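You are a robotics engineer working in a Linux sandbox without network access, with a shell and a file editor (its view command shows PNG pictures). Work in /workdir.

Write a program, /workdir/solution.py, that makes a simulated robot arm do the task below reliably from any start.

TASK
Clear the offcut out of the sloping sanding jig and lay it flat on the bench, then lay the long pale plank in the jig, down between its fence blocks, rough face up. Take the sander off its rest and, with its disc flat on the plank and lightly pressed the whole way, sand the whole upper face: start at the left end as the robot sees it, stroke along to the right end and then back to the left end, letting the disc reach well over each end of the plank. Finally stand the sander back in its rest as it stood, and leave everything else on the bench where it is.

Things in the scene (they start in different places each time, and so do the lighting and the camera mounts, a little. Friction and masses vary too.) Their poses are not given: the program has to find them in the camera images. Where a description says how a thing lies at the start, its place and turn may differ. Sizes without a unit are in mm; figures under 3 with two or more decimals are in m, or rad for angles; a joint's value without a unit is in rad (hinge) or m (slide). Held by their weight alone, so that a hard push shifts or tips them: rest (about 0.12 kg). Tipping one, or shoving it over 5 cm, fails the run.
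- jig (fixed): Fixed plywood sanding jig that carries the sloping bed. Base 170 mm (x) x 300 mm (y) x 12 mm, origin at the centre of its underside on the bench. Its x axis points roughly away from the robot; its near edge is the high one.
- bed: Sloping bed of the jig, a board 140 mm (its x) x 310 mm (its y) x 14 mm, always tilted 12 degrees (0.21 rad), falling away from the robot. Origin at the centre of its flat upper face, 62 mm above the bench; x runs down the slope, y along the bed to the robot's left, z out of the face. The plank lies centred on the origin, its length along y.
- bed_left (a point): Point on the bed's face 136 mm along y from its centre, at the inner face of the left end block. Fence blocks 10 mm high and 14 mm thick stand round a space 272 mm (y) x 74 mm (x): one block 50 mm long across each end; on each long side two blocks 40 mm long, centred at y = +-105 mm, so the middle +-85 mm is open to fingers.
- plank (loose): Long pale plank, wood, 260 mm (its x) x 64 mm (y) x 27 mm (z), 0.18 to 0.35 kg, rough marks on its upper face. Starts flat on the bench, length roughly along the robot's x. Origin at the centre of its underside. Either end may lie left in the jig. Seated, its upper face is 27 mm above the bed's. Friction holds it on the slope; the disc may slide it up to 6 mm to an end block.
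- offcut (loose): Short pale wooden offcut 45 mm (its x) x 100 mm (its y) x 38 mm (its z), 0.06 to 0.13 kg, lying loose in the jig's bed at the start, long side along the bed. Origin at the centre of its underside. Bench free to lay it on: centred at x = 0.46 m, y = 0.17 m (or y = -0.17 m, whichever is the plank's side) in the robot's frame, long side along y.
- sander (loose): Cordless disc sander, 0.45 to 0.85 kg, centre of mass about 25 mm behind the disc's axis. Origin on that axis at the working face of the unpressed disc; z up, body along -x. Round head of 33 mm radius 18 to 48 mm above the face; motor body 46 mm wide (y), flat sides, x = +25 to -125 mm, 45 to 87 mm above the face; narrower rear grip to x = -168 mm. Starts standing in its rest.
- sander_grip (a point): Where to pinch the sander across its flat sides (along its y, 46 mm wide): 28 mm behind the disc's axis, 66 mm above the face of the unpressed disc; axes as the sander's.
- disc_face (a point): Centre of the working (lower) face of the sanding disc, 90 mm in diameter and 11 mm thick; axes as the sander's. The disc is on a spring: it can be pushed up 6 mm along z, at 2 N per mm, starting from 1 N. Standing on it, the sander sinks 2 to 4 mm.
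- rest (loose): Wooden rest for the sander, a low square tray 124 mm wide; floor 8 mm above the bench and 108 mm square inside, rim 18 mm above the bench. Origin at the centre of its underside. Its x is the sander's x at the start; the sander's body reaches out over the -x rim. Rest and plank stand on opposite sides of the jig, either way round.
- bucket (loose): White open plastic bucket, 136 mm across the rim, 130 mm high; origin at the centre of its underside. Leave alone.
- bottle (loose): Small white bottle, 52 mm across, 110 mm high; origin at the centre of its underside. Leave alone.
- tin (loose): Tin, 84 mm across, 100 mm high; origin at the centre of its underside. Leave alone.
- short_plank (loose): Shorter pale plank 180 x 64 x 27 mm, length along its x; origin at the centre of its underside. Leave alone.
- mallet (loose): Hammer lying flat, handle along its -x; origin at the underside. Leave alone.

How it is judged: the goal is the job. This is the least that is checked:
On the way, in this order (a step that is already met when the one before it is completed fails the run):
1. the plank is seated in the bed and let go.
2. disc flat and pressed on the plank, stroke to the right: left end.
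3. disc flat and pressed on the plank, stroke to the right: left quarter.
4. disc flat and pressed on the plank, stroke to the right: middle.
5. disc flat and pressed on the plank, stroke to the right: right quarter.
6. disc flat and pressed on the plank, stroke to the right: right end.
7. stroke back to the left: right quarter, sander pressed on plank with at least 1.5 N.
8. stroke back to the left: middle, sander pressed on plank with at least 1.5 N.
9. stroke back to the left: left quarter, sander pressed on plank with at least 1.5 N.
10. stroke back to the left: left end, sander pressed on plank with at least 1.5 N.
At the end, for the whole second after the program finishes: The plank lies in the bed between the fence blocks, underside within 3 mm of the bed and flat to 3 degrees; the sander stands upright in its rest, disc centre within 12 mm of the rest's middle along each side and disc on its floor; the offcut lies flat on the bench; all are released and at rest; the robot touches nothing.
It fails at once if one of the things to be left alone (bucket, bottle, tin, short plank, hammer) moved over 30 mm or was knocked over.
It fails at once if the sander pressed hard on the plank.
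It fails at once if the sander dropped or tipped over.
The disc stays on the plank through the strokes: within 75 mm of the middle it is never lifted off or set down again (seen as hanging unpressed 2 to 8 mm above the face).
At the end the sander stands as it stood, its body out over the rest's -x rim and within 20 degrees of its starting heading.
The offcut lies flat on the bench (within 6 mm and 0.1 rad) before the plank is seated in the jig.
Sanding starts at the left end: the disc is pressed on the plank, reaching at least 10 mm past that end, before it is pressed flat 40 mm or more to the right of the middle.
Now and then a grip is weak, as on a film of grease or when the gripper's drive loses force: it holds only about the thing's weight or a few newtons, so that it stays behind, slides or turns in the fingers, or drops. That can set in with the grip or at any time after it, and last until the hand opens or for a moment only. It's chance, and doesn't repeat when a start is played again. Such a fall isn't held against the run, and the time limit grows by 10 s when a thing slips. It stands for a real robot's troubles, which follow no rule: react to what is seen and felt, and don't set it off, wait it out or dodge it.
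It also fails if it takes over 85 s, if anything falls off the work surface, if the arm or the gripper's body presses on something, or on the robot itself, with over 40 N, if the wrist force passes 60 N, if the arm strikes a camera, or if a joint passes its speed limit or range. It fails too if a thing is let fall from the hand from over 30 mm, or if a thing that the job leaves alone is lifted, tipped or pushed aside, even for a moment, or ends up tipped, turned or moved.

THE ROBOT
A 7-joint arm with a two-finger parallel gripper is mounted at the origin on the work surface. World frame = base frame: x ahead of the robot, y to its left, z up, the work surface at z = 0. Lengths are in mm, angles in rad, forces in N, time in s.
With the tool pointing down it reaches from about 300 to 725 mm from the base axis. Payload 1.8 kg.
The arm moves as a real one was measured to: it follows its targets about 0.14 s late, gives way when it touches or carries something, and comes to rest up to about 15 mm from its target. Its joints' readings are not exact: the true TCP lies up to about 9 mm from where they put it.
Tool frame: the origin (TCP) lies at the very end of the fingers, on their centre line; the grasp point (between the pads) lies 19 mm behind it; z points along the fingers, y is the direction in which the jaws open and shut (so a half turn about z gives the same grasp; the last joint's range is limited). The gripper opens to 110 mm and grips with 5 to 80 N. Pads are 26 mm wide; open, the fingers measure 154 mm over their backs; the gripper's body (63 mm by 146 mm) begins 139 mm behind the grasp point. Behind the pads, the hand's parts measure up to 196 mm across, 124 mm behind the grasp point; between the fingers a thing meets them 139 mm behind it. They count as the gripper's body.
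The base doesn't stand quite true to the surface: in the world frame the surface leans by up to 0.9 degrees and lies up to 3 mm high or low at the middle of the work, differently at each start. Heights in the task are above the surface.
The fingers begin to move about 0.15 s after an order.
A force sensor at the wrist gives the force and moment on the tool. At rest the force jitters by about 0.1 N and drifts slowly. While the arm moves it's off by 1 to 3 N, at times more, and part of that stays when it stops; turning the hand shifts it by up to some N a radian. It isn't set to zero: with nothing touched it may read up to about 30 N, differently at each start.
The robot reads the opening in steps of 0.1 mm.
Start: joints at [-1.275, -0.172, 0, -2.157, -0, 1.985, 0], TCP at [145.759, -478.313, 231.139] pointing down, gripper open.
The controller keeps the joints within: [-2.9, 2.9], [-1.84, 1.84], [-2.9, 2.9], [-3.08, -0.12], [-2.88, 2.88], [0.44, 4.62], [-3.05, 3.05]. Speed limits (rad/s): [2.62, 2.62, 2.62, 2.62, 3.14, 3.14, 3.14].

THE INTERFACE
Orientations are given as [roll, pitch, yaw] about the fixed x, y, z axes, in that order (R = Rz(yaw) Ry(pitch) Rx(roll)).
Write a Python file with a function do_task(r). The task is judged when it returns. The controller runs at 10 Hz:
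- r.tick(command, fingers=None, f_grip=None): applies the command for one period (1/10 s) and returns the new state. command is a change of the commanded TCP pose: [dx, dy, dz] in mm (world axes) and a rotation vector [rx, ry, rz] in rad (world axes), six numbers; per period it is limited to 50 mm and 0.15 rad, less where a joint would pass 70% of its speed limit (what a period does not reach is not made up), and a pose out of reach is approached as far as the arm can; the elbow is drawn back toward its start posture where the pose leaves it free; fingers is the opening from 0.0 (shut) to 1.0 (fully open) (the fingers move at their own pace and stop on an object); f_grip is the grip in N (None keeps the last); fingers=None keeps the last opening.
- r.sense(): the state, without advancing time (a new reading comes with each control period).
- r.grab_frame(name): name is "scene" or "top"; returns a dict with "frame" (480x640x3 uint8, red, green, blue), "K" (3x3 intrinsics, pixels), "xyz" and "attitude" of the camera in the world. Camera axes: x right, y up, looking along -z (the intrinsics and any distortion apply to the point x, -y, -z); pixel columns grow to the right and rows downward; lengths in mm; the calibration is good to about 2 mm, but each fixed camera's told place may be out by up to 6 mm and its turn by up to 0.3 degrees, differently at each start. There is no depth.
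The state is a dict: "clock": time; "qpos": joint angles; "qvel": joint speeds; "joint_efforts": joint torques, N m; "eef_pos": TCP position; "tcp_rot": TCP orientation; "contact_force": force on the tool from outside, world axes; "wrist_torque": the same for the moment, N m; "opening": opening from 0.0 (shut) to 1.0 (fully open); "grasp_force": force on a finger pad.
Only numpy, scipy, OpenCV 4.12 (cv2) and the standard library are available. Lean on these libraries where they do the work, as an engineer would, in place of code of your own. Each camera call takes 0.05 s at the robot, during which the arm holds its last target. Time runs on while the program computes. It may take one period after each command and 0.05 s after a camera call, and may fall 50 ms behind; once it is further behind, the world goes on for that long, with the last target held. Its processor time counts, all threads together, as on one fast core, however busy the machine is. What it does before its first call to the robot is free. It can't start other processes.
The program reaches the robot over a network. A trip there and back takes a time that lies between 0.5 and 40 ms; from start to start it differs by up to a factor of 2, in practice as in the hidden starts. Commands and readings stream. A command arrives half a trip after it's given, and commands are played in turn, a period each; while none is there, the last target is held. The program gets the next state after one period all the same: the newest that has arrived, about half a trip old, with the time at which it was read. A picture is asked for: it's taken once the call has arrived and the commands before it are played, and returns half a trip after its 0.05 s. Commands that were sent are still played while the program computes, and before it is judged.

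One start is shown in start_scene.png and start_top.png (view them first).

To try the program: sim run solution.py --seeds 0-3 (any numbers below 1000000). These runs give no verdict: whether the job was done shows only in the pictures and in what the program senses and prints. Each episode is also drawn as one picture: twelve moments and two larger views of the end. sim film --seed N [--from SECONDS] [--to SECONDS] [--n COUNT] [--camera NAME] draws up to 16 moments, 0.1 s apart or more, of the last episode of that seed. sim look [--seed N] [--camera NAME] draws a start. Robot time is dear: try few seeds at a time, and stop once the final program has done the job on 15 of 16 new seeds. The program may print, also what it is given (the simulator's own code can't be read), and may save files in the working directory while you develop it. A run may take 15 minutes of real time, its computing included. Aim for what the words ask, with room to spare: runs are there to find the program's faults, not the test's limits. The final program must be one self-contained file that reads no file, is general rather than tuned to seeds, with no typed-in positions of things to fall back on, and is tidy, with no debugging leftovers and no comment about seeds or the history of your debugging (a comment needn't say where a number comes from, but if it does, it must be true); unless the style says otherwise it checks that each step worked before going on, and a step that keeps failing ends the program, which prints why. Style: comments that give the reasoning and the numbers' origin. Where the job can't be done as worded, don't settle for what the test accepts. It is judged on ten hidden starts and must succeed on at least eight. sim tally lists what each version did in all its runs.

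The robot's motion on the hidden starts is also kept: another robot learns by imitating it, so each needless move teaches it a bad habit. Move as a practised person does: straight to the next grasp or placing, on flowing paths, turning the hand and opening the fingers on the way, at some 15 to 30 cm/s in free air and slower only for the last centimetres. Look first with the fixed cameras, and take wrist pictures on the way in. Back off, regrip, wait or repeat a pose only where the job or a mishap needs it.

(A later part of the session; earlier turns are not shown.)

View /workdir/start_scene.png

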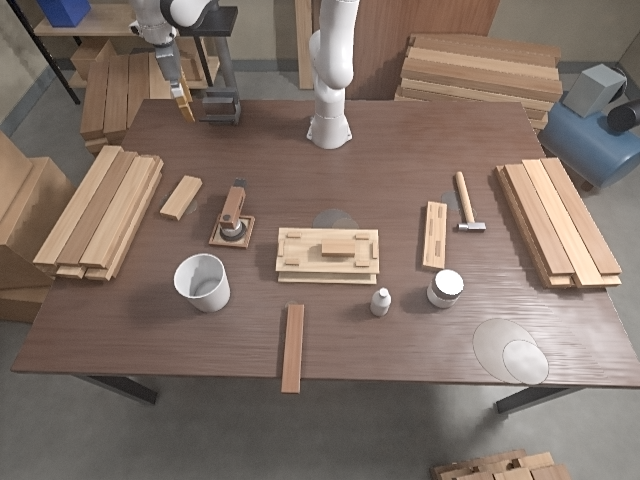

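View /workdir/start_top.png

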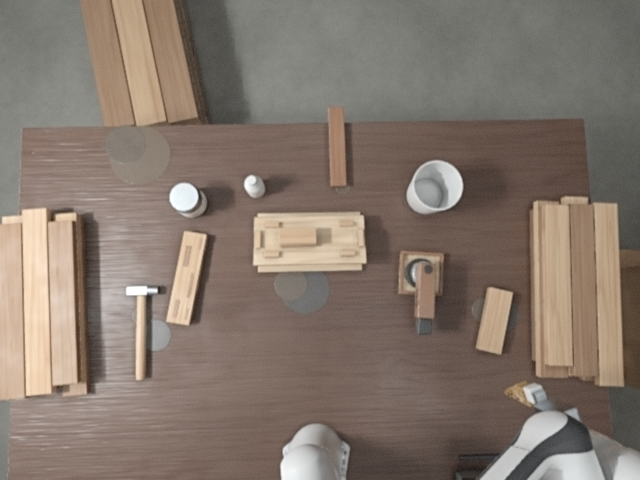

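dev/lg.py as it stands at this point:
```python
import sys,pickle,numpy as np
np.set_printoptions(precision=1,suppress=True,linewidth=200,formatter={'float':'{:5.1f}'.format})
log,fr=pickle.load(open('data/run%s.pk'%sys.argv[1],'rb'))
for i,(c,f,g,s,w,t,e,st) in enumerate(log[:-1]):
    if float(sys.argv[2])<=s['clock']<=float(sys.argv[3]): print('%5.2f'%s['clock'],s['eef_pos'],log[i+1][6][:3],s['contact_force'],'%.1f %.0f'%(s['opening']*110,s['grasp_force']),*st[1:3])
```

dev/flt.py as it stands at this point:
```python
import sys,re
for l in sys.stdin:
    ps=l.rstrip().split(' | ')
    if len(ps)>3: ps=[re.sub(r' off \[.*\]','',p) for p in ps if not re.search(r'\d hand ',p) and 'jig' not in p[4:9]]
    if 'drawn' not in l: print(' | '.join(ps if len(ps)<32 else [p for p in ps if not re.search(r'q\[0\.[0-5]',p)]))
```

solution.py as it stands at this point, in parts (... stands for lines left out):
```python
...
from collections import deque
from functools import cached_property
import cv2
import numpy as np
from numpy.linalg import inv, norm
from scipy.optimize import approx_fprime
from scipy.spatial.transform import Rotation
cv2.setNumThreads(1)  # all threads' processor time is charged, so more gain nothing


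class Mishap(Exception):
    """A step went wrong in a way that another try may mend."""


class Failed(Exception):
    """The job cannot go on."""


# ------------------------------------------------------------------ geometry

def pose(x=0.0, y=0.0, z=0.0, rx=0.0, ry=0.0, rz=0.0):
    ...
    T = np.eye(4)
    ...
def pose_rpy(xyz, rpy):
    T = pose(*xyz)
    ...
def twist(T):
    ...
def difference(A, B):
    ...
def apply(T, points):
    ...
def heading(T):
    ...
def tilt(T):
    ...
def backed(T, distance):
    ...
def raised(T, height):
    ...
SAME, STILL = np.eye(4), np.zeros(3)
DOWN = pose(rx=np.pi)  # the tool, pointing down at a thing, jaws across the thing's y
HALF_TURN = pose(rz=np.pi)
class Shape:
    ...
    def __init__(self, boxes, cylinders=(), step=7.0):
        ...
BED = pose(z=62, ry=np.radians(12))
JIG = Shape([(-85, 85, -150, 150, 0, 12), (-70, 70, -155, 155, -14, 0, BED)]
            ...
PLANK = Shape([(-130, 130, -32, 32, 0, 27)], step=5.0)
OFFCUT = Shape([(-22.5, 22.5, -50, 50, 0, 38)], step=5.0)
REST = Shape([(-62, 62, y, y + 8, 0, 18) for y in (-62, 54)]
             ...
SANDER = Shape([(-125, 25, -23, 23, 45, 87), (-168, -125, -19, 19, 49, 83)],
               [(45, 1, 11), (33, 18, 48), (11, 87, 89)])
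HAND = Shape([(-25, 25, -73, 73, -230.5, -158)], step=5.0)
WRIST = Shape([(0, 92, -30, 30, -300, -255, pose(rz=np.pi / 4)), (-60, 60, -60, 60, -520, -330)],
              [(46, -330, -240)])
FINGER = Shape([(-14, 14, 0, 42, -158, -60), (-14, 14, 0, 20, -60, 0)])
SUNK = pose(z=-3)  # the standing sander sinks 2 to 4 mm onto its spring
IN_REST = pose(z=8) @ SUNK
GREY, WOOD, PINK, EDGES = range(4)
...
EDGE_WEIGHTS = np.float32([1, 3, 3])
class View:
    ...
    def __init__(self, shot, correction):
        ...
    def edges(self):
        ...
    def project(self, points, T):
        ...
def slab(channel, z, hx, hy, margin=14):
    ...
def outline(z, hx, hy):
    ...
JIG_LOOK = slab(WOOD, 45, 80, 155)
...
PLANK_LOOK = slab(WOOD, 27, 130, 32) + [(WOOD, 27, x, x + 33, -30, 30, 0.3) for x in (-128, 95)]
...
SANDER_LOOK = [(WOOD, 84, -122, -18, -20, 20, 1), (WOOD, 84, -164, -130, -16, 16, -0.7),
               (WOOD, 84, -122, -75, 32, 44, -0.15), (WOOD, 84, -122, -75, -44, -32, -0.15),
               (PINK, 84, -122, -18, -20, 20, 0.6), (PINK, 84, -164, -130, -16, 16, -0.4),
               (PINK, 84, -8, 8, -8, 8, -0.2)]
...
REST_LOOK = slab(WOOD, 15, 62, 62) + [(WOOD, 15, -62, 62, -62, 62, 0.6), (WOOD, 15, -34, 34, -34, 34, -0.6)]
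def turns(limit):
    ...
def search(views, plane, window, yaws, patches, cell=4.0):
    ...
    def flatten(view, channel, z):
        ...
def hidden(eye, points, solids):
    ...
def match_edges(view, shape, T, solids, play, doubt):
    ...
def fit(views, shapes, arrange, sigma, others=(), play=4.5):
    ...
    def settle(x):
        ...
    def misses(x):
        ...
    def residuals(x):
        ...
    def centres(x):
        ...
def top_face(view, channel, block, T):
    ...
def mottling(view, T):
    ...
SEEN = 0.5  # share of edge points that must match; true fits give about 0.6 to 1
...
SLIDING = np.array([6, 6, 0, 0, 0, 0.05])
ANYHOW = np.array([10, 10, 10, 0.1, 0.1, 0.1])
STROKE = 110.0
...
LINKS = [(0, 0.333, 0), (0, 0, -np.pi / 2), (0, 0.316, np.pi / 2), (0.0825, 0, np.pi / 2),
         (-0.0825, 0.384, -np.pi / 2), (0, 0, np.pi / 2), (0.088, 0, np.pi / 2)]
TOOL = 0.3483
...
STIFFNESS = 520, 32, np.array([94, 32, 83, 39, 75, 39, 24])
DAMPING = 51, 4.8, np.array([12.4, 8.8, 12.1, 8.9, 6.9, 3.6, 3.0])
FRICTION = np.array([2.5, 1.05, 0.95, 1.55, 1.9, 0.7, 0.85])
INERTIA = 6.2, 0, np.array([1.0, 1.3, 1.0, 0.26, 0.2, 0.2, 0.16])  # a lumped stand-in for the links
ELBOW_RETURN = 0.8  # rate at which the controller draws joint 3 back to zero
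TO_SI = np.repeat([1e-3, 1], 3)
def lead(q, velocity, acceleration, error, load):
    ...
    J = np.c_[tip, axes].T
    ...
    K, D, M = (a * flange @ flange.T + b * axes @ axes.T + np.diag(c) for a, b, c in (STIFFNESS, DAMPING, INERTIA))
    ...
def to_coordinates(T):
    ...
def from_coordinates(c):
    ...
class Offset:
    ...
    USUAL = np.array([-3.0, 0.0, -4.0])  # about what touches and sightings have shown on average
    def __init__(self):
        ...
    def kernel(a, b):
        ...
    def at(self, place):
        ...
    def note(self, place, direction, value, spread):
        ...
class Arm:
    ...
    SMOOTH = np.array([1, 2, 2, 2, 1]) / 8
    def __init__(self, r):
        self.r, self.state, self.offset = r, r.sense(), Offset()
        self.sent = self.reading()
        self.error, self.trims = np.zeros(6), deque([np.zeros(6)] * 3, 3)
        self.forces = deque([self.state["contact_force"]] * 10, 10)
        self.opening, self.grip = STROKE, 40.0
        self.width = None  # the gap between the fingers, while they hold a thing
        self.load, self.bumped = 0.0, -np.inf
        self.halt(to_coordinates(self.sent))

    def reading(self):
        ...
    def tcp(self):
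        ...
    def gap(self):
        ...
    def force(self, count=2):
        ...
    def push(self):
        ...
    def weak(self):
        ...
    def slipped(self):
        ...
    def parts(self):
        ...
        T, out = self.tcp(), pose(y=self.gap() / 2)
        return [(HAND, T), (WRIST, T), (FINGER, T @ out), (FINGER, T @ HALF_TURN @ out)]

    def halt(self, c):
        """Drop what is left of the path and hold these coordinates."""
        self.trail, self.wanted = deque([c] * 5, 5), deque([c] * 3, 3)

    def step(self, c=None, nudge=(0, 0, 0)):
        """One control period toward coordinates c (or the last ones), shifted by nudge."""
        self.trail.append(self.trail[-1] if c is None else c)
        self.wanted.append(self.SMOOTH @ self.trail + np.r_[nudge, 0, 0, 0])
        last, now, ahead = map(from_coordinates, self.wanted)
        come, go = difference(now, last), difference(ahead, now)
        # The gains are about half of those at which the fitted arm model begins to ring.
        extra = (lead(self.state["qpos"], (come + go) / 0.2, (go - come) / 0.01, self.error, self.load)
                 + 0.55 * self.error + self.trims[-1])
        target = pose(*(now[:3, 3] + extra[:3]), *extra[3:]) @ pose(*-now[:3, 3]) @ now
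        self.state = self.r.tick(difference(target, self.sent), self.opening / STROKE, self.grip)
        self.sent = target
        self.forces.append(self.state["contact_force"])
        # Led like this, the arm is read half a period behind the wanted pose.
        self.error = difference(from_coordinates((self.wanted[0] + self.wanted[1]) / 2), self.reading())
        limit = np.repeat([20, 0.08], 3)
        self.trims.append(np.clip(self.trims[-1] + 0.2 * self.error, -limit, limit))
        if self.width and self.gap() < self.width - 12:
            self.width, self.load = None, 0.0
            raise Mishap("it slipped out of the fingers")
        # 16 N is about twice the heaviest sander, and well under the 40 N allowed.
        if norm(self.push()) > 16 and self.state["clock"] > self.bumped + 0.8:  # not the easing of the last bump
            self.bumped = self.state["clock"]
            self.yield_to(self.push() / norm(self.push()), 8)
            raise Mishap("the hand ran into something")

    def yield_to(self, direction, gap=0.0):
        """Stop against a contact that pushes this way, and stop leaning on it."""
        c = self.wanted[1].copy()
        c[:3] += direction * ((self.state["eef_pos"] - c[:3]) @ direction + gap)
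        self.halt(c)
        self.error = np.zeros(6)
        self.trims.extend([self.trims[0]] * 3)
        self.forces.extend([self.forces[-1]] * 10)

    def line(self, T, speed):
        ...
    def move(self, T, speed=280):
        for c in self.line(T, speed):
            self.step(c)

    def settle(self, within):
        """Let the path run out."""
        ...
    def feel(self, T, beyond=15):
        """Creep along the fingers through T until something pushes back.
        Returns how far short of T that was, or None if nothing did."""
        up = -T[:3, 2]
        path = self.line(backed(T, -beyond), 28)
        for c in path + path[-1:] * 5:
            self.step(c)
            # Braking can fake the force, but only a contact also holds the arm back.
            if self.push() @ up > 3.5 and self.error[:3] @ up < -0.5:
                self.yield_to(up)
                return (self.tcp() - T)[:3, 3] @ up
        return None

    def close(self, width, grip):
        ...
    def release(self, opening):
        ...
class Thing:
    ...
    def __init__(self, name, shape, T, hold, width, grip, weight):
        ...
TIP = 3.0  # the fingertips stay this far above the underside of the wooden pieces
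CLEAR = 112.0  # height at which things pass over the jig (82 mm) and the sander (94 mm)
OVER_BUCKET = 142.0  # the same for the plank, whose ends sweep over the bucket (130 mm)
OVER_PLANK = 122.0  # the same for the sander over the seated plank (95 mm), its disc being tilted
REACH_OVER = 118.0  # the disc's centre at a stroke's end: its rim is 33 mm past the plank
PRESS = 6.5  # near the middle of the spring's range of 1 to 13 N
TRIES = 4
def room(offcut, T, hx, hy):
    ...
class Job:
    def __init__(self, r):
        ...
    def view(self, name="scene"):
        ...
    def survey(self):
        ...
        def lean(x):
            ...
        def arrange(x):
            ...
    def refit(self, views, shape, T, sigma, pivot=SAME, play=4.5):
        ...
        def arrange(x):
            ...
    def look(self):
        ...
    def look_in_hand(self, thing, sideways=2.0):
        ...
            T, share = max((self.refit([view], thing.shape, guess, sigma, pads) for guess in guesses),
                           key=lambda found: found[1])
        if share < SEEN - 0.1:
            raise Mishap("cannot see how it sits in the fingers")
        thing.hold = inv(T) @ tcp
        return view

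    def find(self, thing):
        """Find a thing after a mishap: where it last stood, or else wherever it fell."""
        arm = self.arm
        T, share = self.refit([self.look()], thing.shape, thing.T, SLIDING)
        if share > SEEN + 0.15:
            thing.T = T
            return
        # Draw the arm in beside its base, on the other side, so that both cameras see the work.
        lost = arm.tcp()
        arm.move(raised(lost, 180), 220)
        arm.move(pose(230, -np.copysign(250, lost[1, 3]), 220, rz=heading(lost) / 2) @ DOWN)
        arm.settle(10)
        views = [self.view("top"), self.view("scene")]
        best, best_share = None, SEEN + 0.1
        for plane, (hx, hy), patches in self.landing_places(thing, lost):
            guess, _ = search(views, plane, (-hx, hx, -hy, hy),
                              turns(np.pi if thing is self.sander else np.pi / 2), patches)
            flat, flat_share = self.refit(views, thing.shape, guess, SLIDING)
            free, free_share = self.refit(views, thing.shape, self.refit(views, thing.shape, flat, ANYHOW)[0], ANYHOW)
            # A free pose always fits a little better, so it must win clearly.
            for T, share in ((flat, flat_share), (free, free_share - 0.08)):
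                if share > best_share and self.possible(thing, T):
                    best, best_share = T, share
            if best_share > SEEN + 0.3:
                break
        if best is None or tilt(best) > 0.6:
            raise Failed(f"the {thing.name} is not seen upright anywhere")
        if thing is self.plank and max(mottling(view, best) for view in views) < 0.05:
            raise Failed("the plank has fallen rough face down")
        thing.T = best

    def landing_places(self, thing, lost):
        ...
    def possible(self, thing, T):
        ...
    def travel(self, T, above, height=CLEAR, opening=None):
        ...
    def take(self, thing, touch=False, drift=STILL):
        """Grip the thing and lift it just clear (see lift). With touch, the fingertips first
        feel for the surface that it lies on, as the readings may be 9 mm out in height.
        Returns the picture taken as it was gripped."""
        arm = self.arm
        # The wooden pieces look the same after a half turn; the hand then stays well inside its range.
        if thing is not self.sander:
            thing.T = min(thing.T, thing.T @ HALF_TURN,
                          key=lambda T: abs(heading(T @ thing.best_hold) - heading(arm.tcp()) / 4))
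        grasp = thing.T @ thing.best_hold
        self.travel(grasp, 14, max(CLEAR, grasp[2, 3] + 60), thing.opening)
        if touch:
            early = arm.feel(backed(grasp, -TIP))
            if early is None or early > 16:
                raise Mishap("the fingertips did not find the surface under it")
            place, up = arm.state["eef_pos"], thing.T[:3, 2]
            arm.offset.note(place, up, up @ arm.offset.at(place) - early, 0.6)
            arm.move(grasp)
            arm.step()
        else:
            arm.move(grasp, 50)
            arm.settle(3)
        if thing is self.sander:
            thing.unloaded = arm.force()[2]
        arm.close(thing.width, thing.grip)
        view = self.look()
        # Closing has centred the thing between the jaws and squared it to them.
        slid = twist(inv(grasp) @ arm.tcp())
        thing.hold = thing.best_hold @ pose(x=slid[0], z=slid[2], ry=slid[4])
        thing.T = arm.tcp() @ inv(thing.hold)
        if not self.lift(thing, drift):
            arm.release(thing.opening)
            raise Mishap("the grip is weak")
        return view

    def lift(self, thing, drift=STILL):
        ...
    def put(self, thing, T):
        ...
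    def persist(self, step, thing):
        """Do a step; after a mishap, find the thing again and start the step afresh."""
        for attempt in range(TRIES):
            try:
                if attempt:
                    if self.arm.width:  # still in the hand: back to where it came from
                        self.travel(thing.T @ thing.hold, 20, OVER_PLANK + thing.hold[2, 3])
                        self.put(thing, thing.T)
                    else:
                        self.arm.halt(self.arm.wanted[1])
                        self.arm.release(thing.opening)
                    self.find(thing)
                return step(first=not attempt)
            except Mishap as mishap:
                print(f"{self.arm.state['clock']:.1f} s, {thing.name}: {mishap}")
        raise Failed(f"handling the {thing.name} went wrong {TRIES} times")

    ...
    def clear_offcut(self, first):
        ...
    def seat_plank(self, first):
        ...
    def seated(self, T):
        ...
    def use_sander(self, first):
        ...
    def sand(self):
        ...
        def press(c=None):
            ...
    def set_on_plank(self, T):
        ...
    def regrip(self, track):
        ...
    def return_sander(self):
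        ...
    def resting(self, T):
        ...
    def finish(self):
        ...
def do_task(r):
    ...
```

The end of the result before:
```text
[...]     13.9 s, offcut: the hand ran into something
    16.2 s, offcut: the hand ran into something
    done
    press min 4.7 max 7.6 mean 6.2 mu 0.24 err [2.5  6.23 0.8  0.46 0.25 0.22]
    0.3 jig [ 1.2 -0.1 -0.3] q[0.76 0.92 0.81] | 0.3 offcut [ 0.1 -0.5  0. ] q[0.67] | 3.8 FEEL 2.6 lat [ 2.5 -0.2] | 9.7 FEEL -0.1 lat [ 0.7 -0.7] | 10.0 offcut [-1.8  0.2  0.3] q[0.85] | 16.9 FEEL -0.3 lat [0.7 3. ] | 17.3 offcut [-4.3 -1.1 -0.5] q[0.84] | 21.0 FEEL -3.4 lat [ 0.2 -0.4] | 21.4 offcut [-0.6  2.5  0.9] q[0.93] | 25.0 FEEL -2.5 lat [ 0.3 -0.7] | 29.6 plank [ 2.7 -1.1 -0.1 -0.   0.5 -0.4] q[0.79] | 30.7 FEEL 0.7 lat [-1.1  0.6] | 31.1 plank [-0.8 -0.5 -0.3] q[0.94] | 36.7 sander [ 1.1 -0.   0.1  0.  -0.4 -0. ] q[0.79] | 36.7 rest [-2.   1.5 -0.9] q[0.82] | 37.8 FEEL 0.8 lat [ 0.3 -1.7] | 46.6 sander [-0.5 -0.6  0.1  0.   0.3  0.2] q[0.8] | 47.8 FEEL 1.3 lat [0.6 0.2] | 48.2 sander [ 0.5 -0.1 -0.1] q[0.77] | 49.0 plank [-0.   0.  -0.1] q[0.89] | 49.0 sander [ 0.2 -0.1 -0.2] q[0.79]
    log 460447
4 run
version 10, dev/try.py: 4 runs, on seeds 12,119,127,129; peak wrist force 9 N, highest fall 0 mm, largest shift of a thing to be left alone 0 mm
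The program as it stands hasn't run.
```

```bash
cd /workdir && python dev/lg.py 460447 6 8.5; echo; python dev/lg.py 460447 12.8 14.3;echo;  python dev/lg.py 460447 15 17; python dev/lg.py 446648 11.8 13
```

```text
 6.07 [463.2 -161.5  97.3] [ -1.5  -2.8   7.3] [ -0.2   0.5  -4.2] 43.1 40 move travel
 6.17 [459.4 -166.1  87.1] [ -3.0  -3.1   5.0] [ -1.5   0.7  -3.7] 43.1 40 move travel
 6.27 [457.7 -167.9  75.5] [ -2.6  -2.6   1.2] [  0.5   1.0  -3.1] 43.1 40 move travel
 6.37 [456.6 -168.2  62.0] [ -1.4  -2.3  -1.6] [  0.5   0.7  -3.0] 43.1 40 feel _f
 6.47 [455.6 -168.0  47.3] [ -0.3  -2.5  -2.5] [  0.1   2.2  -5.3] 43.1 40 feel _f
 6.57 [454.8 -168.0  33.5] [  0.6  -2.5  -1.8] [ -1.3   2.1  -4.7] 43.1 40 feel _f
 6.67 [454.7 -168.1  22.5] [  0.8  -2.4  -0.4] [  0.1   1.5  -5.1] 43.1 40 feel _f
 6.77 [455.0 -168.4  15.3] [  0.5  -2.1   0.8] [  0.3   1.6  -4.6] 43.1 40 feel _f
 6.87 [455.1 -168.6  11.2] [  0.4  -2.0   1.3] [  0.2   2.1  -4.7] 43.1 40 feel _f
 6.97 [455.3 -168.9   9.0] [  0.2  -1.6   0.8] [  0.2   2.2  -4.0] 43.1 40 feel _f
 7.07 [455.6 -169.4   7.5] [ -0.0  -1.1  -0.4] [  0.1   1.7  -3.2] 43.1 40 feel _f
 7.17 [455.8 -170.0   5.9] [ -0.2  -0.5  -1.5] [  0.0   1.3  -3.4] 43.1 40 feel _f
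 7.27 [456.0 -170.4   3.8] [  0.0   0.0   0.0] [ -5.0   4.0  13.3] 43.2 40 feel _f
 7.37 [456.5 -170.5   4.0] [ -3.9   1.2   7.0] [ -0.8   1.9  -1.9] 43.1 40 move travel
 7.47 [455.0 -169.9   6.5] [ -2.5   0.6   6.0] [  0.8   1.6  -5.2] 43.1 40 move travel
 7.57 [452.5 -168.7  17.0] [  0.0  -0.6   1.4] [  0.6   0.5  -6.3] 43.1 40 move travel
 7.67 [451.8 -168.0  35.1] [  0.6  -1.3  -4.9] [  1.2   0.3  -5.3] 43.1 40 move travel
 7.77 [452.5 -167.8  57.2] [ -0.2  -1.5  -9.4] [ -0.3   3.0  -4.8] 43.1 40 move travel
 7.87 [453.7 -167.8  79.4] [ -1.5  -1.4  -9.5] [  0.4   2.5  -3.0] 43.1 40 move travel
 7.97 [456.2 -166.3  96.9] [ -2.7  -1.7  -5.0] [ -1.2   0.7  -3.3] 43.1 40 move travel
 8.07 [462.0 -160.9 108.6] [ -3.2  -2.1   0.9] [  1.8  -0.3  -4.6] 43.1 40 move travel
 8.17 [472.3 -151.7 117.5] [ -2.6  -1.7   3.8] [ -1.0   0.1  -4.2] 43.1 40 move travel
 8.27 [489.3 -138.1 124.0] [ -3.1  -0.6   3.3] [ -1.2  -0.2  -4.0] 43.1 40 move travel
 8.37 [510.7 -120.6 128.3] [ -3.9   0.2   0.5] [ -0.7   2.5  -3.9] 43.1 40 move travel
 8.47 [532.8 -101.0 130.8] [ -4.1   0.0  -2.0] [ -0.5  -0.5  -4.2] 43.1 40 move travel

12.80 [460.0 -160.5  87.2] [ -3.1  -5.1   5.1] [  0.7  -0.4  -3.4] 43.0 40 move travel
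12.90 [458.8 -161.9  75.6] [ -3.1  -5.0   1.3] [ -0.7   1.2  -3.6] 43.0 40 move travel
13.00 [457.6 -163.3  62.2] [ -1.9  -3.6  -1.6] [ -1.3   2.2  -4.4] 43.0 40 feel _f
13.10 [456.2 -164.4  47.7] [ -0.4  -2.5  -2.6] [ -0.2   1.3  -6.0] 43.0 40 feel _f
13.20 [455.0 -165.2  34.0] [  0.9  -1.8  -1.9] [ -0.6   2.2  -3.6] 43.0 40 feel _f
13.30 [454.5 -165.8  23.1] [  1.4  -1.1  -0.5] [ -0.5   2.5  -4.8] 43.0 40 feel _f
13.40 [454.9 -166.0  15.9] [  1.1  -1.0   0.7] [ -0.3   1.3  -4.0] 43.0 40 feel _f
13.50 [455.3 -165.7  11.8] [  0.7  -1.3   1.2] [ -0.1   1.1  -4.1] 43.0 40 feel _f
13.60 [455.7 -165.4   9.6] [  0.3  -1.6   0.7] [ -0.2   2.1  -4.2] 43.0 40 feel _f
13.70 [456.1 -165.6   8.0] [ -0.0  -1.4  -0.4] [  0.3   1.5  -3.7] 43.0 40 feel _f
13.80 [456.2 -166.4   6.4] [ -0.2  -0.6  -1.4] [ -0.4   1.8  -3.5] 43.0 40 feel _f
13.90 [456.3 -167.1   4.2] [  0.0   0.0   0.0] [ -5.1   3.8  11.3] 43.1 40 feel _f
14.00 [456.8 -167.2   4.4] [ -4.1   1.5   6.9] [ -0.7   1.2  -1.8] 43.1 40 move travel
14.10 [455.5 -166.2   6.9] [ -2.8   0.5   5.9] [ -0.2   0.3  -5.2] 43.0 40 move travel
14.20 [453.2 -164.0  17.4] [ -0.5  -1.6   1.3] [ -0.1   0.5  -4.2] 43.0 40 move travel
14.30 [452.8 -162.4  35.5] [ -0.2  -3.3  -5.0] [  0.1   2.3  -4.2] 43.0 40 move travel

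15.00 [510.5 -117.2 128.9] [ -4.0   0.5   0.4] [ -1.4  -0.7  -3.1] 43.0 40 move travel
15.10 [532.3 -98.2 131.1] [ -3.9   0.9  -1.9] [ -0.6   1.7  -5.9] 43.0 40 move travel
15.20 [553.2 -77.9 131.5] [ -3.0   0.1  -2.2] [ -0.8   1.1  -2.9] 43.0 40 move travel
15.30 [571.5 -58.4 128.7] [ -1.1  -1.1  -0.6] [  0.7   2.5  -2.8] 43.0 40 move travel
15.40 [584.6 -43.2 121.4] [  1.1  -1.8   1.9] [  1.2   2.6  -2.3] 43.0 40 move travel
15.50 [592.3 -33.9 110.7] [  2.5  -1.6   3.6] [  3.0   2.8  -4.0] 43.0 40 feel _f
15.60 [594.0 -30.0  99.5] [  3.9  -0.9   3.6] [  0.7   1.7  -4.8] 43.0 40 feel _f
15.70 [593.5 -30.2  90.4] [  3.4   0.2   1.6] [  0.3   2.0  -4.4] 43.0 40 feel _f
15.80 [592.8 -31.0  84.4] [  2.4   0.9  -0.5] [ -0.9   1.3  -4.3] 43.0 40 feel _f
15.90 [593.2 -31.2  81.0] [  1.1   0.9  -1.8] [  0.1   1.5  -4.7] 43.0 40 feel _f
16.00 [593.5 -31.0  77.9] [  0.1   0.7  -1.7] [ -0.0   1.3  -4.2] 43.0 40 feel _f
16.10 [593.7 -30.9  74.3] [ -0.5   0.4  -0.7] [  0.2   2.1  -3.3] 43.0 40 feel _f
16.20 [592.9 -30.8  70.5] [  0.0   0.0   0.0] [ -1.8   1.9  12.1] 43.1 40 feel _f
16.30 [593.3 -30.8  70.8] [ -2.2   0.3   7.6] [  0.3   1.8  -0.9] 43.0 40 feel _f
16.40 [593.3 -31.1  71.2] [ -2.2   0.6   7.0] [  0.6   0.9  -3.7] 43.0 40 feel _f
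16.50 [591.4 -31.8  73.4] [ -0.4   1.2   4.1] [ -0.1   1.0  -4.0] 43.0 40 feel _f
16.60 [590.7 -32.3  76.2] [  0.3   1.7  -0.1] [ -0.2   1.2  -3.1] 43.0 40 feel _f
16.70 [591.0 -32.2  76.9] [ -0.2   1.6  -2.8] [  0.6   1.1  -3.6] 43.0 40 feel _f
16.80 [590.9 -31.8  75.0] [ -0.3   1.2  -3.5] [  0.6   1.4  -4.0] 43.0 40 feel _f
16.90 [589.7 -31.6  71.4] [  0.0   0.0   0.0] [ -0.3   1.1   5.1] 43.1 40 feel _f
17.00 [590.0 -31.7  71.3] [  1.1   1.1  -0.2] [  0.4   1.8   0.9] 43.1 40 release put
11.86 [476.5 -287.4   7.2] [ -0.4   0.9   1.4] [  1.7   4.9  -2.4] 61.4 60 close take
11.96 [476.5 -287.4   7.2] [ -0.5   0.9   2.0] [  1.1   5.5  -0.2] 61.4 60 close take
12.13 [476.7 -287.2   7.3] [ -0.6   0.7   2.1] [  1.7   5.2  -2.1] 62.9 11 lift take
12.23 [476.8 -286.9   8.3] [ -0.8   0.4   1.0] [  1.2   5.1  -2.5] 62.9 11 release take
12.33 [477.0 -286.5   9.0] [ -1.0  -0.0   0.3] [  1.9   5.6  -1.4] 65.9 0 release take
12.43 [477.4 -285.7   9.0] [ -1.4  -0.8   0.4] [  1.5   5.8  -1.7] 84.6 0 release take
12.53 [477.8 -285.2   9.0] [ -1.7  -1.3   0.4] [  2.0   6.2  -1.6] 87.6 0 release persist
12.72 [477.6 -285.5   9.0] [ -1.5  -1.0   0.4] [  1.6   6.1  -2.1] 88.0 0 move find
12.82 [476.8 -285.6  10.1] [ -0.7  -0.9   0.7] [  1.3   6.1  -2.3] 88.0 0 move find
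12.92 [475.7 -285.0  15.6] [  0.3  -1.4   0.7] [  2.0   5.7  -2.3] 88.0 0 move find
```

```bash
cd /workdir && python - <<'E'
import pickle,glob,numpy as np,collections
M=collections.defaultdict(list)
for f in sorted(glob.glob('/workdir/data/run*')):
    log,fr=pickle.load(open(f,'rb'));F=np.array([l[3]['contact_force'] for l in log]);m=collections.defaultdict(float)
    for i in range(10,len(F)):
        k=tuple(x for x in log[i][7][1:] if x!='_f')[:2];m[k]=max(m[k],np.linalg.norm(F[i]-np.median(F[i-9:i-1],0)))
    for k in m:M[k].append(m[k])
for k in M: print(k,np.sort(M[k])[::-1][:8].round())
E
```

```text
('move', 'travel') [12.  8.  5.  5.  5.  5.  5.  5.]
('feel', 'take') [11. 10. 10. 10. 10.  9.  8.  8.]
('move', 'take') [9. 9. 8. 8. 8. 8. 8. 8.]
('take', 'clear_offcut') [3. 3. 2. 2. 2. 2. 2. 2.]
('close', 'take') [7. 6. 3. 3. 3. 3. 3. 3.]
('lift', 'take') [9. 9. 9. 9. 9. 8. 8. 8.]
('release', 'take') [3. 2. 2. 2. 2.]
('release', 'persist') [20.  9.  5.  5.  3.  1.  1.  0.]
('settle', 'take') [4. 3. 3. 2. 2. 2. 2. 2.]
('feel', 'put') [19. 15. 15. 10. 10.  9.  8.  7.]
('release', 'put') [9. 9. 8. 8. 7. 6. 6. 6.]
('take', 'seat_plank') [4. 3. 3. 3. 3. 3. 2. 2.]
('move', 'seat_plank') [4. 3. 3. 3. 3. 3. 3. 3.]
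('settle', 'seat_plank') [3. 3. 3. 3. 3. 2. 2. 2.]
('feel', 'seat_plank') [10. 10.  8.  8.  7.  7.  6.  6.]
('release', 'seat_plank') [9. 8. 8. 8. 8. 7. 7. 7.]
('move', 'set_on_plank') [9. 9. 9. 8. 8. 8. 8. 8.]
('settle', 'set_on_plank') [5. 5. 4. 4. 4. 4. 3. 3.]
('feel', 'set_on_plank') [6. 6. 5. 5. 4. 4. 4. 4.]
('press', 'sand') [19. 10. 10.  7.  7.  7.  6.  6.]
('lift', 'sand') [8. 7. 7. 7. 7. 7. 7. 7.]
('feel', 'lift') [4.]
('regrip', 'sand') [4.]
('close', 'regrip') [5.]
('move', 'return_sander') [5. 4. 4. 3. 3. 3. 3. 3.]
('settle', 'return_sander') [7. 3. 3. 3. 3. 3. 3. 2.]
('feel', 'return_sander') [5. 5. 5. 5. 5. 5. 4. 4.]
('release', 'return_sander') [8. 7. 7. 7. 7. 7. 7. 7.]
('move', 'finish') [8. 6. 6. 6. 5. 5. 5. 5.]
('settle', 'finish') [3. 3. 3. 3. 3. 3. 3. 2.]
('move', 'find') [5. 5. 4. 4. 4.]
('settle', 'find') [4. 3. 2. 2. 2.]
('move', 'sand') [8. 6.]
('settle', 'sand') [3. 3.]
('feel', 'sand') [5. 5.]
```

```bash
cd /workdir && python - <<'E'
s=open('solution.py').read()
def rep(a,b):
    global s
    assert s.count(a)==1,a
    s=s.replace(a,b)
rep("""    def step(self, c=None, nudge=(0, 0, 0)):
        \"\"\"One control period toward coordinates c (or the last ones), shifted by nudge.\"\"\"
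""","""    def step(self, c=None, nudge=(0, 0, 0), bump=16.0):
        \"\"\"One control period toward coordinates c (or the last ones), shifted by nudge.
        A jump in force of more than bump is a collision; 16 N is about twice the
        heaviest sander, and well under the 40 N allowed.\"\"\"
""")
rep("""        # 16 N is about twice the heaviest sander, and well under the 40 N allowed.
        if norm(self.push()) > 16 and self.state["clock"] > self.bumped + 0.8:  # not the easing of the last bump
            self.bumped = self.state["clock"]
""","""        if norm(self.push()) > bump and self.state["clock"] > self.touched + 0.8:  # not the last contact easing
""")
rep("self.load, self.bumped = 0.0, -np.inf","self.load, self.touched = 0.0, -np.inf")
rep("""        self.halt(c)
        self.error = np.zeros(6)
""","""        self.halt(c)
        self.error, self.touched = np.zeros(6), self.state["clock"]
""")
rep("""            self.step(c)
            # Braking can fake the force, but only a contact also holds the arm back.
            if self.push() @ up > 3.5 and self.error[:3] @ up < -0.5:
""","""            self.step(c, bump=35)  # an ordinary touchdown can read 19 N for a moment
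            # Braking can fake a light push, but only a contact also holds the arm back.
            if self.push() @ up > (3.5 if self.error[:3] @ up < -0.5 else 10):
""")
rep("""class Failed(Exception):""","""class WeakGrip(Mishap):
    \"\"\"The grip was too weak to lift with, so the thing is still about where it was.\"\"\"


class Failed(Exception):""")
rep("""raise Mishap("the grip is weak")""","""raise WeakGrip("the grip is weak")""")
rep("""    def find(self, thing):
        \"\"\"Find a thing after a mishap: where it last stood, or else wherever it fell.\"\"\"
""","""    def find(self, thing, stayed):
        \"\"\"Find a thing after a mishap: where it last stood, or else wherever it fell.
        Unless it is known to have stayed, the old place must match especially well.\"\"\"
""")
rep("        if share > SEEN + 0.15:\n","        if share > (SEEN if stayed else SEEN + 0.15):\n")
rep("""        for attempt in range(TRIES):
""","""        stayed = False
        for attempt in range(TRIES):
""")
rep("self.find(thing)\n","self.find(thing, stayed)\n")
rep("""{thing.name}: {mishap}")
""","""{thing.name}: {mishap}")
                stayed = isinstance(mishap, WeakGrip)
""")
open('solution.py','w').write(s)
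E
sed -i 's/j.find(th)/j.find(th,False)/' dev/fd.py
cat solution.py dev/wrap.py > dev/try.py; sim run dev/try.py --seeds 12,129,125,110 | python dev/flt.py; sim tally | tail -2
```

```text
seed 12: ran (37.21 s, 0.17 s of it while the program computed)
  peaks (forces smoothed over 0.04 s; joint_speed as a share of its limit): {'wrist_N': 8.35, 'joint_speed': 0.51}
  printed:
    done
    press min 4.9 max 7.8 mean 6.4 mu 0.25 err [4.1  4.88 1.02 0.38 0.25 0.39]
    0.3 jig [ 0.5 -0.2 -0.3] q[0.75 0.84 0.72] | 0.3 offcut [-0.2 -0.8  0. ] q[0.9] | 4.0 FEEL 1.6 lat [ 1.2 -0.9] | 7.5 FEEL -1.2 lat [-0.4 -0.3] | 7.9 offcut [-0.4  4.5  1.3] q[0.82] | 11.4 FEEL -0.6 lat [0.3 0.3] | 15.9 plank [ 1.6 -0.9  0.1  0.   0.6 -0.3] q[0.96] | 17.0 FEEL -0.2 lat [-0.8  1. ] | 17.4 plank [-0.7 -2.  -0.1] q[0.91] | 23.6 sander [ 0.4  0.3  0.1 -0.  -2.7 -0.2] q[0.83] | 23.6 rest [-0.3 -3.7  1.1] q[0.79] | 24.6 FEEL 3.9 lat [-0.3 -1.5] | 33.4 sander [-0.7  0.8  0.2 -0.  -1.7 -0. ] q[0.7] | 34.6 FEEL -2.4 lat [1.6 0.6] | 35.0 sander [ 2.9 -3.3  2.2] q[0.71] | 35.9 plank [-0.2  0.2 -0.2] q[0.98] | 35.9 sander [ 2.5 -0.1 -1.6] q[0.72]
    log 446648
seed 129: ran (38.11 s, 0.17 s of it while the program computed)
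  peaks (forces smoothed over 0.04 s; joint_speed as a share of its limit): {'wrist_N': 8.34, 'joint_speed': 0.52}
  printed:
    20.8 s, sander: the grip is weak
    done
    press min 5.0 max 8.0 mean 6.4 mu 0.20 err [1.95 5.48 0.58 0.46 0.22 0.27]
    0.3 jig [ 1.2 -0.1 -0.3] q[0.76 0.92 0.81] | 0.3 offcut [ 0.1 -0.5  0. ] q[0.67] | 3.8 FEEL 2.6 lat [ 2.5 -0.2] | 7.3 FEEL -3.4 lat [-0.2 -0.4] | 7.6 offcut [-1.   3.9 -0.3] q[0.85] | 11.2 FEEL -2.3 lat [ 0.4 -0.8] | 15.9 plank [ 1.6 -1.1 -0.1 -0.   0.6 -0.3] q[0.78] | 17.0 FEEL 0.8 lat [-1.1  0.8] | 17.3 plank [-0.7 -0.5 -0.3] q[0.94] | 20.5 !!! grip 80 gap 42.6 in ['lift', 'take', 'use_sander'] | 20.6 !!! grip 80 gap 42.6 in ['release', 'take', 'use_sander'] | 21.0 sander [0.4 0.1 0.1] q[0.8] | 24.5 sander [-0.1 -0.   0.1 -0.   0.2 -0.1] q[0.76] | 24.5 rest [-2.   1.4 -0.8] q[0.79] | 25.6 FEEL 0.3 lat [-0.2 -2.3] | 34.4 sander [ 0.2 -0.6  0.1 -0.   0.2  0.1] q[0.77] | 35.6 FEEL 1.2 lat [1.2 0.1] | 35.9 sander [ 0.9 -0.1  0.3] q[0.75] | 36.8 plank [-0.   0.1 -0.1] q[0.9] | 36.8 sander [ 0.2 -0.1 -0.1] q[0.78]
    log 460447
seed 125: ran (41.92 s, 0.12 s of it while the program computed)
  peaks (forces smoothed over 0.04 s; joint_speed as a share of its limit): {'wrist_N': 8.85, 'joint_speed': 0.45}
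  printed:
    5.2 s, offcut: the grip is weak
    6.7 s, offcut: the grip is weak
    8.3 s, offcut: the grip is weak
    done
    press min 4.6 max 7.9 mean 6.2 mu 0.22 err [3.18 2.22 1.51 0.34 0.24 0.17]
    0.2 jig [ 0.6 -0.2 -0.2] q[0.74 0.86 0.75] | 0.2 offcut [0.4 0.2 0.2] q[0.7] | 4.1 FEEL 1.0 lat [ 1.5 -0.9] | 4.9 !!! grip 4 gap 44.6 in ['lift', 'take', 'clear_offcut'] | 5.0 !!! grip 3 gap 44.7 in ['release', 'take', 'clear_offcut'] | 5.4 offcut [-2.8  2.2  0.9] q[0.9] | 6.4 !!! grip 20 gap 43.8 in ['lift', 'take', 'clear_offcut'] | 6.5 !!! grip 20 gap 43.9 in ['release', 'take', 'clear_offcut'] | 6.9 offcut [-0.8 -0.5  0.4] q[0.89] | 8.0 !!! grip 14 gap 44.1 in ['lift', 'take', 'clear_offcut'] | 8.1 !!! grip 14 gap 44.1 in ['release', 'take', 'clear_offcut'] | 8.4 offcut [-1.7 -0.7  0.7] q[0.96] | 12.5 FEEL -3.8 lat [ 0.2 -1.2] | 12.9 offcut [-0.   2.5  1.4] q[0.89] | 16.9 FEEL -2.3 lat [ 0.5 -0.6] | 21.1 plank [ 1.4 -1.2 -0.1  0.   0.1 -0.2] q[0.81] | 22.2 FEEL -0.4 lat [-0.6  0.9] | 22.6 plank [-0.9 -1.5 -0.1] q[0.91] | 28.5 sander [ 0.8  0.8  0.2 -0.  -0.1 -0.1] q[0.83] | 28.5 rest [ 1.   4.3 -1.3] q[0.64] | 29.6 FEEL 1.7 lat [ 1.1 -1.6] | 38.1 sander [-0.8  1.   0.2  0.  -0.1 -0.2] q[0.76] | 39.4 FEEL -0.6 lat [ 1.4 -0.1] | 39.7 sander [ 1.4 -0.1  0.1] q[0.67] | 40.6 plank [-0.1 -0.1 -0. ] q[0.84] | 40.6 sander [ 1.2 -0.6 -0.3] q[0.69]
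    log 441504
seed 110: ran (38.53 s, 0.23 s of it while the program computed)
  peaks (forces smoothed over 0.04 s; joint_speed as a share of its limit): {'wrist_N': 8.64, 'joint_speed': 0.49}
  printed:
    done
    press min 4.5 max 8.5 mean 6.4 mu 0.16 err [3.14 4.27 1.65 0.31 0.45 0.23]
    0.4 jig [-0.2 -0.  -0.3] q[0.84 0.81 0.76] | 0.4 offcut [ 0.2 -0.9  0.2] q[0.67] | 4.2 FEEL 4.1 lat [2.7 0.3] | 7.8 FEEL -2.1 lat [-0.2 -2.2] | 8.2 offcut [ 1.1  1.9 -0.8] q[0.87] | 12.0 FEEL 1.0 lat [0.7 0.9] | 16.4 plank [ 0.2  1.2 -0.  -0.   0.5  0.4] q[0.81] | 17.6 FEEL 0.0 lat [-0.9 -1.3] | 18.0 plank [-0.9  1.5 -0. ] q[0.81] | 24.4 sander [ 1.1  0.6  0.2 -0.   0.5  0. ] q[0.81] | 24.4 rest [1.3 0.7 1. ] q[0.74] | 25.5 FEEL 2.3 lat [2.9 1.2] | 34.7 sander [-1.5 -2.4  0.5  0.  -0.2  0.3] q[0.71] | 36.0 FEEL -2.1 lat [0.8 0.2] | 36.4 sander [ 1.4  0.1 -1.8] q[0.77] | 37.2 plank [-0.1  0.4  0.2] q[0.75] | 37.2 sander [ 0.1 -0.2 -0. ] q[0.75]
    log 436419
4 run
version 11, dev/try.py: 4 runs, on seeds 12,110,125,129; peak wrist force 9 N, highest fall 0 mm, largest shift of a thing to be left alone 0 mm
The program as it stands hasn't run.
```

```bash
cd /workdir && python dev/lg.py 441504 4.2 10; python dev/lg.py 460447 20 22.3
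```

```text
 4.24 [585.1  75.9  67.0] [ -0.7   1.7   0.4] [ -4.7   2.0   6.3] 68.9 3 move take
 4.34 [585.2  75.9  67.7] [ -0.8   1.7  -0.1] [ -4.1   2.0   1.3] 68.9 0 take clear_offcut
 4.44 [585.3  75.9  67.6] [ -0.8   1.6   0.6] [ -4.3   1.6   2.0] 69.1 1 close take
 4.54 [585.5  76.0  67.7] [ -0.8   1.6   1.2] [ -3.2   1.8   1.0] 64.2 0 close take
 4.64 [585.7  76.6  67.8] [ -0.9   0.9   1.8] [ -4.1   1.9   0.0] 43.1 40 close take
 4.74 [585.7  77.1  67.9] [ -0.7   0.4   2.3] [ -3.8   1.8   0.5] 43.1 40 close take
 4.91 [585.5  78.0  68.0] [ -0.5  -0.5   2.4] [ -3.8   2.4  -0.5] 44.6 4 lift take
 5.01 [585.1  78.3  68.6] [ -0.1  -0.8   1.7] [ -4.2   2.6  -0.2] 44.7 3 release take
 5.11 [585.2  78.2  69.1] [ -0.2  -0.7   1.3] [ -4.0   2.4   0.3] 49.4 0 release take
 5.21 [585.1  77.7  68.9] [ -0.1  -0.1   1.5] [ -4.2   2.1   0.3] 66.4 0 release take
 5.31 [584.9  77.2  68.4] [  0.0   0.4   1.9] [ -4.1   2.2   0.4] 68.7 0 release persist
 5.47 [584.8  77.4  68.3] [  0.2   0.2   2.1] [ -4.1   2.1   0.2] 68.9 0 move take
 5.58 [584.8  78.3  68.7] [  0.1  -0.4   1.6] [ -4.2   2.2  -0.2] 69.1 0 settle take
 5.67 [584.9  79.8  69.4] [ -0.1  -0.7   1.0] [ -4.3   2.3   0.2] 69.1 0 settle take
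 5.78 [585.0  81.0  70.1] [ -0.4  -0.4   0.4] [ -4.0   2.1  -0.2] 69.1 0 settle take
 5.88 [585.0  82.0  70.3] [ -0.6   0.1   0.2] [ -3.9   2.2   0.2] 69.1 0 settle take
 5.97 [584.7  82.8  70.1] [ -0.5   0.4   0.5] [ -4.1   2.2  -0.2] 69.1 0 close take
 6.08 [584.5  83.4  69.9] [ -0.4   0.2   0.7] [ -4.3   2.3   0.1] 64.2 0 close take
 6.17 [584.5  83.7  69.8] [ -0.3  -0.1   0.8] [ -3.8   2.4  -0.3] 42.8 40 close take
 6.28 [584.4  83.7  69.8] [ -0.3  -0.1   0.8] [ -4.2   2.4  -0.5] 42.8 40 close take
 6.44 [584.5  83.4  69.9] [ -0.4   0.2   0.7] [ -4.2   2.6  -0.6] 43.8 20 lift take
 6.54 [584.8  83.2  70.6] [ -0.7   0.4   0.0] [ -4.0   2.0  -0.5] 43.9 20 release take
 6.64 [584.9  83.2  70.8] [ -0.8   0.3  -0.2] [ -4.1   2.4   0.1] 48.6 0 release take
 6.74 [584.8  83.4  70.7] [ -0.7   0.1  -0.1] [ -4.0   2.5  -0.2] 66.2 0 release take
 6.84 [584.7  83.6  70.6] [ -0.6   0.0   0.0] [ -4.1   2.4  -0.3] 68.7 0 release persist
 7.01 [584.7  83.5  70.4] [ -0.5   0.1   0.2] [ -4.0   2.4  -0.2] 68.9 0 move take
 7.11 [584.6  83.4  70.3] [ -0.5   0.1   0.3] [ -4.2   2.3  -0.3] 69.1 0 settle take
 7.21 [584.6  83.4  70.2] [ -0.5   0.2   0.4] [ -4.2   2.5   0.0] 69.1 0 settle take
 7.31 [584.6  83.2  70.2] [ -0.6   0.3   0.4] [ -4.2   2.5  -0.2] 69.1 0 settle take
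 7.41 [584.7  82.9  70.3] [ -0.8   0.5   0.3] [ -4.2   2.3  -0.0] 69.1 0 settle take
 7.51 [584.7  83.0  70.5] [ -0.9   0.4   0.2] [ -3.9   2.4   0.0] 69.1 0 close take
 7.61 [584.7  83.5  70.6] [ -0.9  -0.1   0.1] [ -4.0   2.7  -0.0] 64.2 0 close take
 7.71 [584.7  83.8  70.7] [ -0.9  -0.4  -0.0] [ -4.1   2.4  -0.7] 42.8 40 close take
 7.81 [584.7  83.7  70.7] [ -0.9  -0.3   0.0] [ -4.0   2.4  -0.0] 42.8 40 close take
 7.97 [584.9  83.3  70.8] [ -1.1   0.1  -0.2] [ -4.1   2.4  -0.6] 44.1 14 lift take
 8.07 [584.7  82.9  71.3] [ -0.9   0.5  -0.7] [ -4.7   2.4  -0.7] 44.1 14 release take
 8.18 [584.6  82.8  71.3] [ -0.8   0.6  -0.6] [ -4.4   2.4  -0.1] 48.8 0 release take
 8.28 [584.5  83.3  71.2] [ -0.7   0.1  -0.6] [ -4.5   2.7  -0.3] 66.3 0 release take
 8.38 [584.4  83.7  71.2] [ -0.6  -0.3  -0.5] [ -4.3   2.4  -0.2] 68.7 0 release persist
 8.54 [584.5  83.4  71.1] [ -0.7   0.1  -0.5] [ -3.8   2.4  -0.4] 68.9 0 move take
 8.64 [584.3  82.9  71.0] [ -0.6   0.5  -0.3] [ -4.3   2.3  -0.2] 69.1 0 settle take
 8.74 [583.8  82.6  70.6] [ -0.2   0.7   0.1] [ -3.4   2.5  -0.0] 69.1 0 settle take
 8.84 [583.0  82.6  70.3] [  0.4   0.6   0.5] [ -3.8   2.5  -0.3] 69.1 0 settle take
 8.94 [582.4  82.5  70.4] [  0.8   0.6   0.4] [ -4.1   2.5  -0.3] 69.1 0 settle take
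 9.04 [582.4  82.7  70.9] [  0.7   0.3  -0.0] [ -3.9   2.6  -0.2] 69.1 0 close take
 9.14 [582.4  83.1  71.1] [  0.6  -0.1  -0.3] [ -3.9   2.1   0.1] 64.2 0 close take
 9.24 [582.5  83.4  71.2] [  0.5  -0.4  -0.3] [ -4.2   2.3  -0.2] 42.8 40 close take
 9.34 [582.5  83.2  71.1] [  0.5  -0.2  -0.3] [ -3.9   2.5  -0.0] 42.8 40 close take
 9.51 [582.6  82.3  71.1] [  0.4   0.6  -0.3] [ -4.0   2.3  -0.6] 42.8 40 lift take
 9.61 [582.8  82.1  71.5] [  0.3   0.9  -0.1] [ -3.8   2.1  -1.2] 42.8 40 lift take
 9.71 [583.3  82.2  73.7] [  0.3   0.8   0.3] [ -4.1   2.4  -2.4] 42.8 40 lift take
 9.81 [583.7  82.6  79.0] [  0.9   0.3  -0.1] [ -4.6   3.5  -1.3] 42.8 40 lift take
 9.91 [585.0  82.9  87.3] [  1.0  -0.1  -1.1] [ -4.2   3.7  -2.2] 42.8 40 lift take
20.03 [467.4 285.7  67.2] [ -1.0   1.0  -1.2] [  0.1   2.0  -2.9] 70.0 0 close take
20.13 [467.5 285.5  67.1] [ -1.0   1.2  -1.3] [  0.3   1.9  -2.8] 65.2 0 close take
20.23 [467.4 285.9  67.0] [ -0.9   0.8  -1.3] [  1.2   1.6  -3.0] 43.4 80 close take
20.33 [467.3 285.9  66.9] [ -0.9   0.8  -1.2] [  0.5   2.1  -2.4] 43.4 80 close take
20.50 [467.5 286.0  66.9] [ -1.0   0.7  -1.1] [  0.2   2.0  -2.1] 42.6 80 lift take
20.60 [467.7 286.1  67.2] [ -1.2   0.6  -1.5] [ -0.7   1.5  -2.1] 42.6 80 release take
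20.70 [467.5 286.0  67.0] [ -1.1   0.7  -1.3] [  0.5   2.8  -2.5] 47.5 0 release take
20.80 [467.5 285.4  66.7] [ -1.0   1.3  -0.9] [  0.8   2.4  -3.2] 66.7 0 release take
20.90 [467.2 284.9  66.3] [ -0.7   1.8  -0.5] [  0.1   2.1  -2.9] 69.6 0 release persist
21.07 [466.9 285.3  66.2] [ -0.4   1.4  -0.4] [  0.8   1.9  -2.8] 70.0 0 move take
21.17 [466.9 285.5  66.2] [ -0.3   1.2  -0.4] [  0.4   2.2  -2.9] 70.0 0 settle take
21.27 [467.0 285.5  66.2] [ -0.0   1.3  -0.5] [  0.5   2.0  -3.0] 70.0 0 settle take
21.37 [467.2 285.2  66.1] [  0.4   1.5  -0.4] [  0.3   2.0  -2.7] 70.0 0 settle take
21.47 [467.3 284.9  65.8] [  0.8   1.9  -0.2] [  0.5   1.9  -3.0] 70.0 0 settle take
21.57 [467.3 284.9  65.4] [  1.2   1.9   0.1] [  0.2   2.0  -2.9] 70.0 0 close take
21.67 [467.2 285.2  65.3] [  1.4   1.7   0.2] [  0.3   2.2  -2.7] 65.2 0 close take
21.77 [467.2 285.4  65.3] [  1.4   1.4   0.2] [  0.2   2.2  -3.0] 42.7 80 close take
21.87 [467.2 285.5  65.3] [  1.4   1.4   0.2] [  0.0   2.0  -2.9] 42.7 80 close take
22.03 [467.4 285.6  65.5] [  1.2   1.2   0.0] [ -1.1   1.4  -3.5] 42.7 80 lift take
22.13 [468.7 286.4  66.7] [ -0.1   0.4  -0.6] [ -0.7   1.7  -5.5] 42.7 80 lift take
22.23 [469.7 287.1  68.4] [ -1.2  -0.3  -0.3] [  0.5   2.5  -9.9] 42.7 80 lift take
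```

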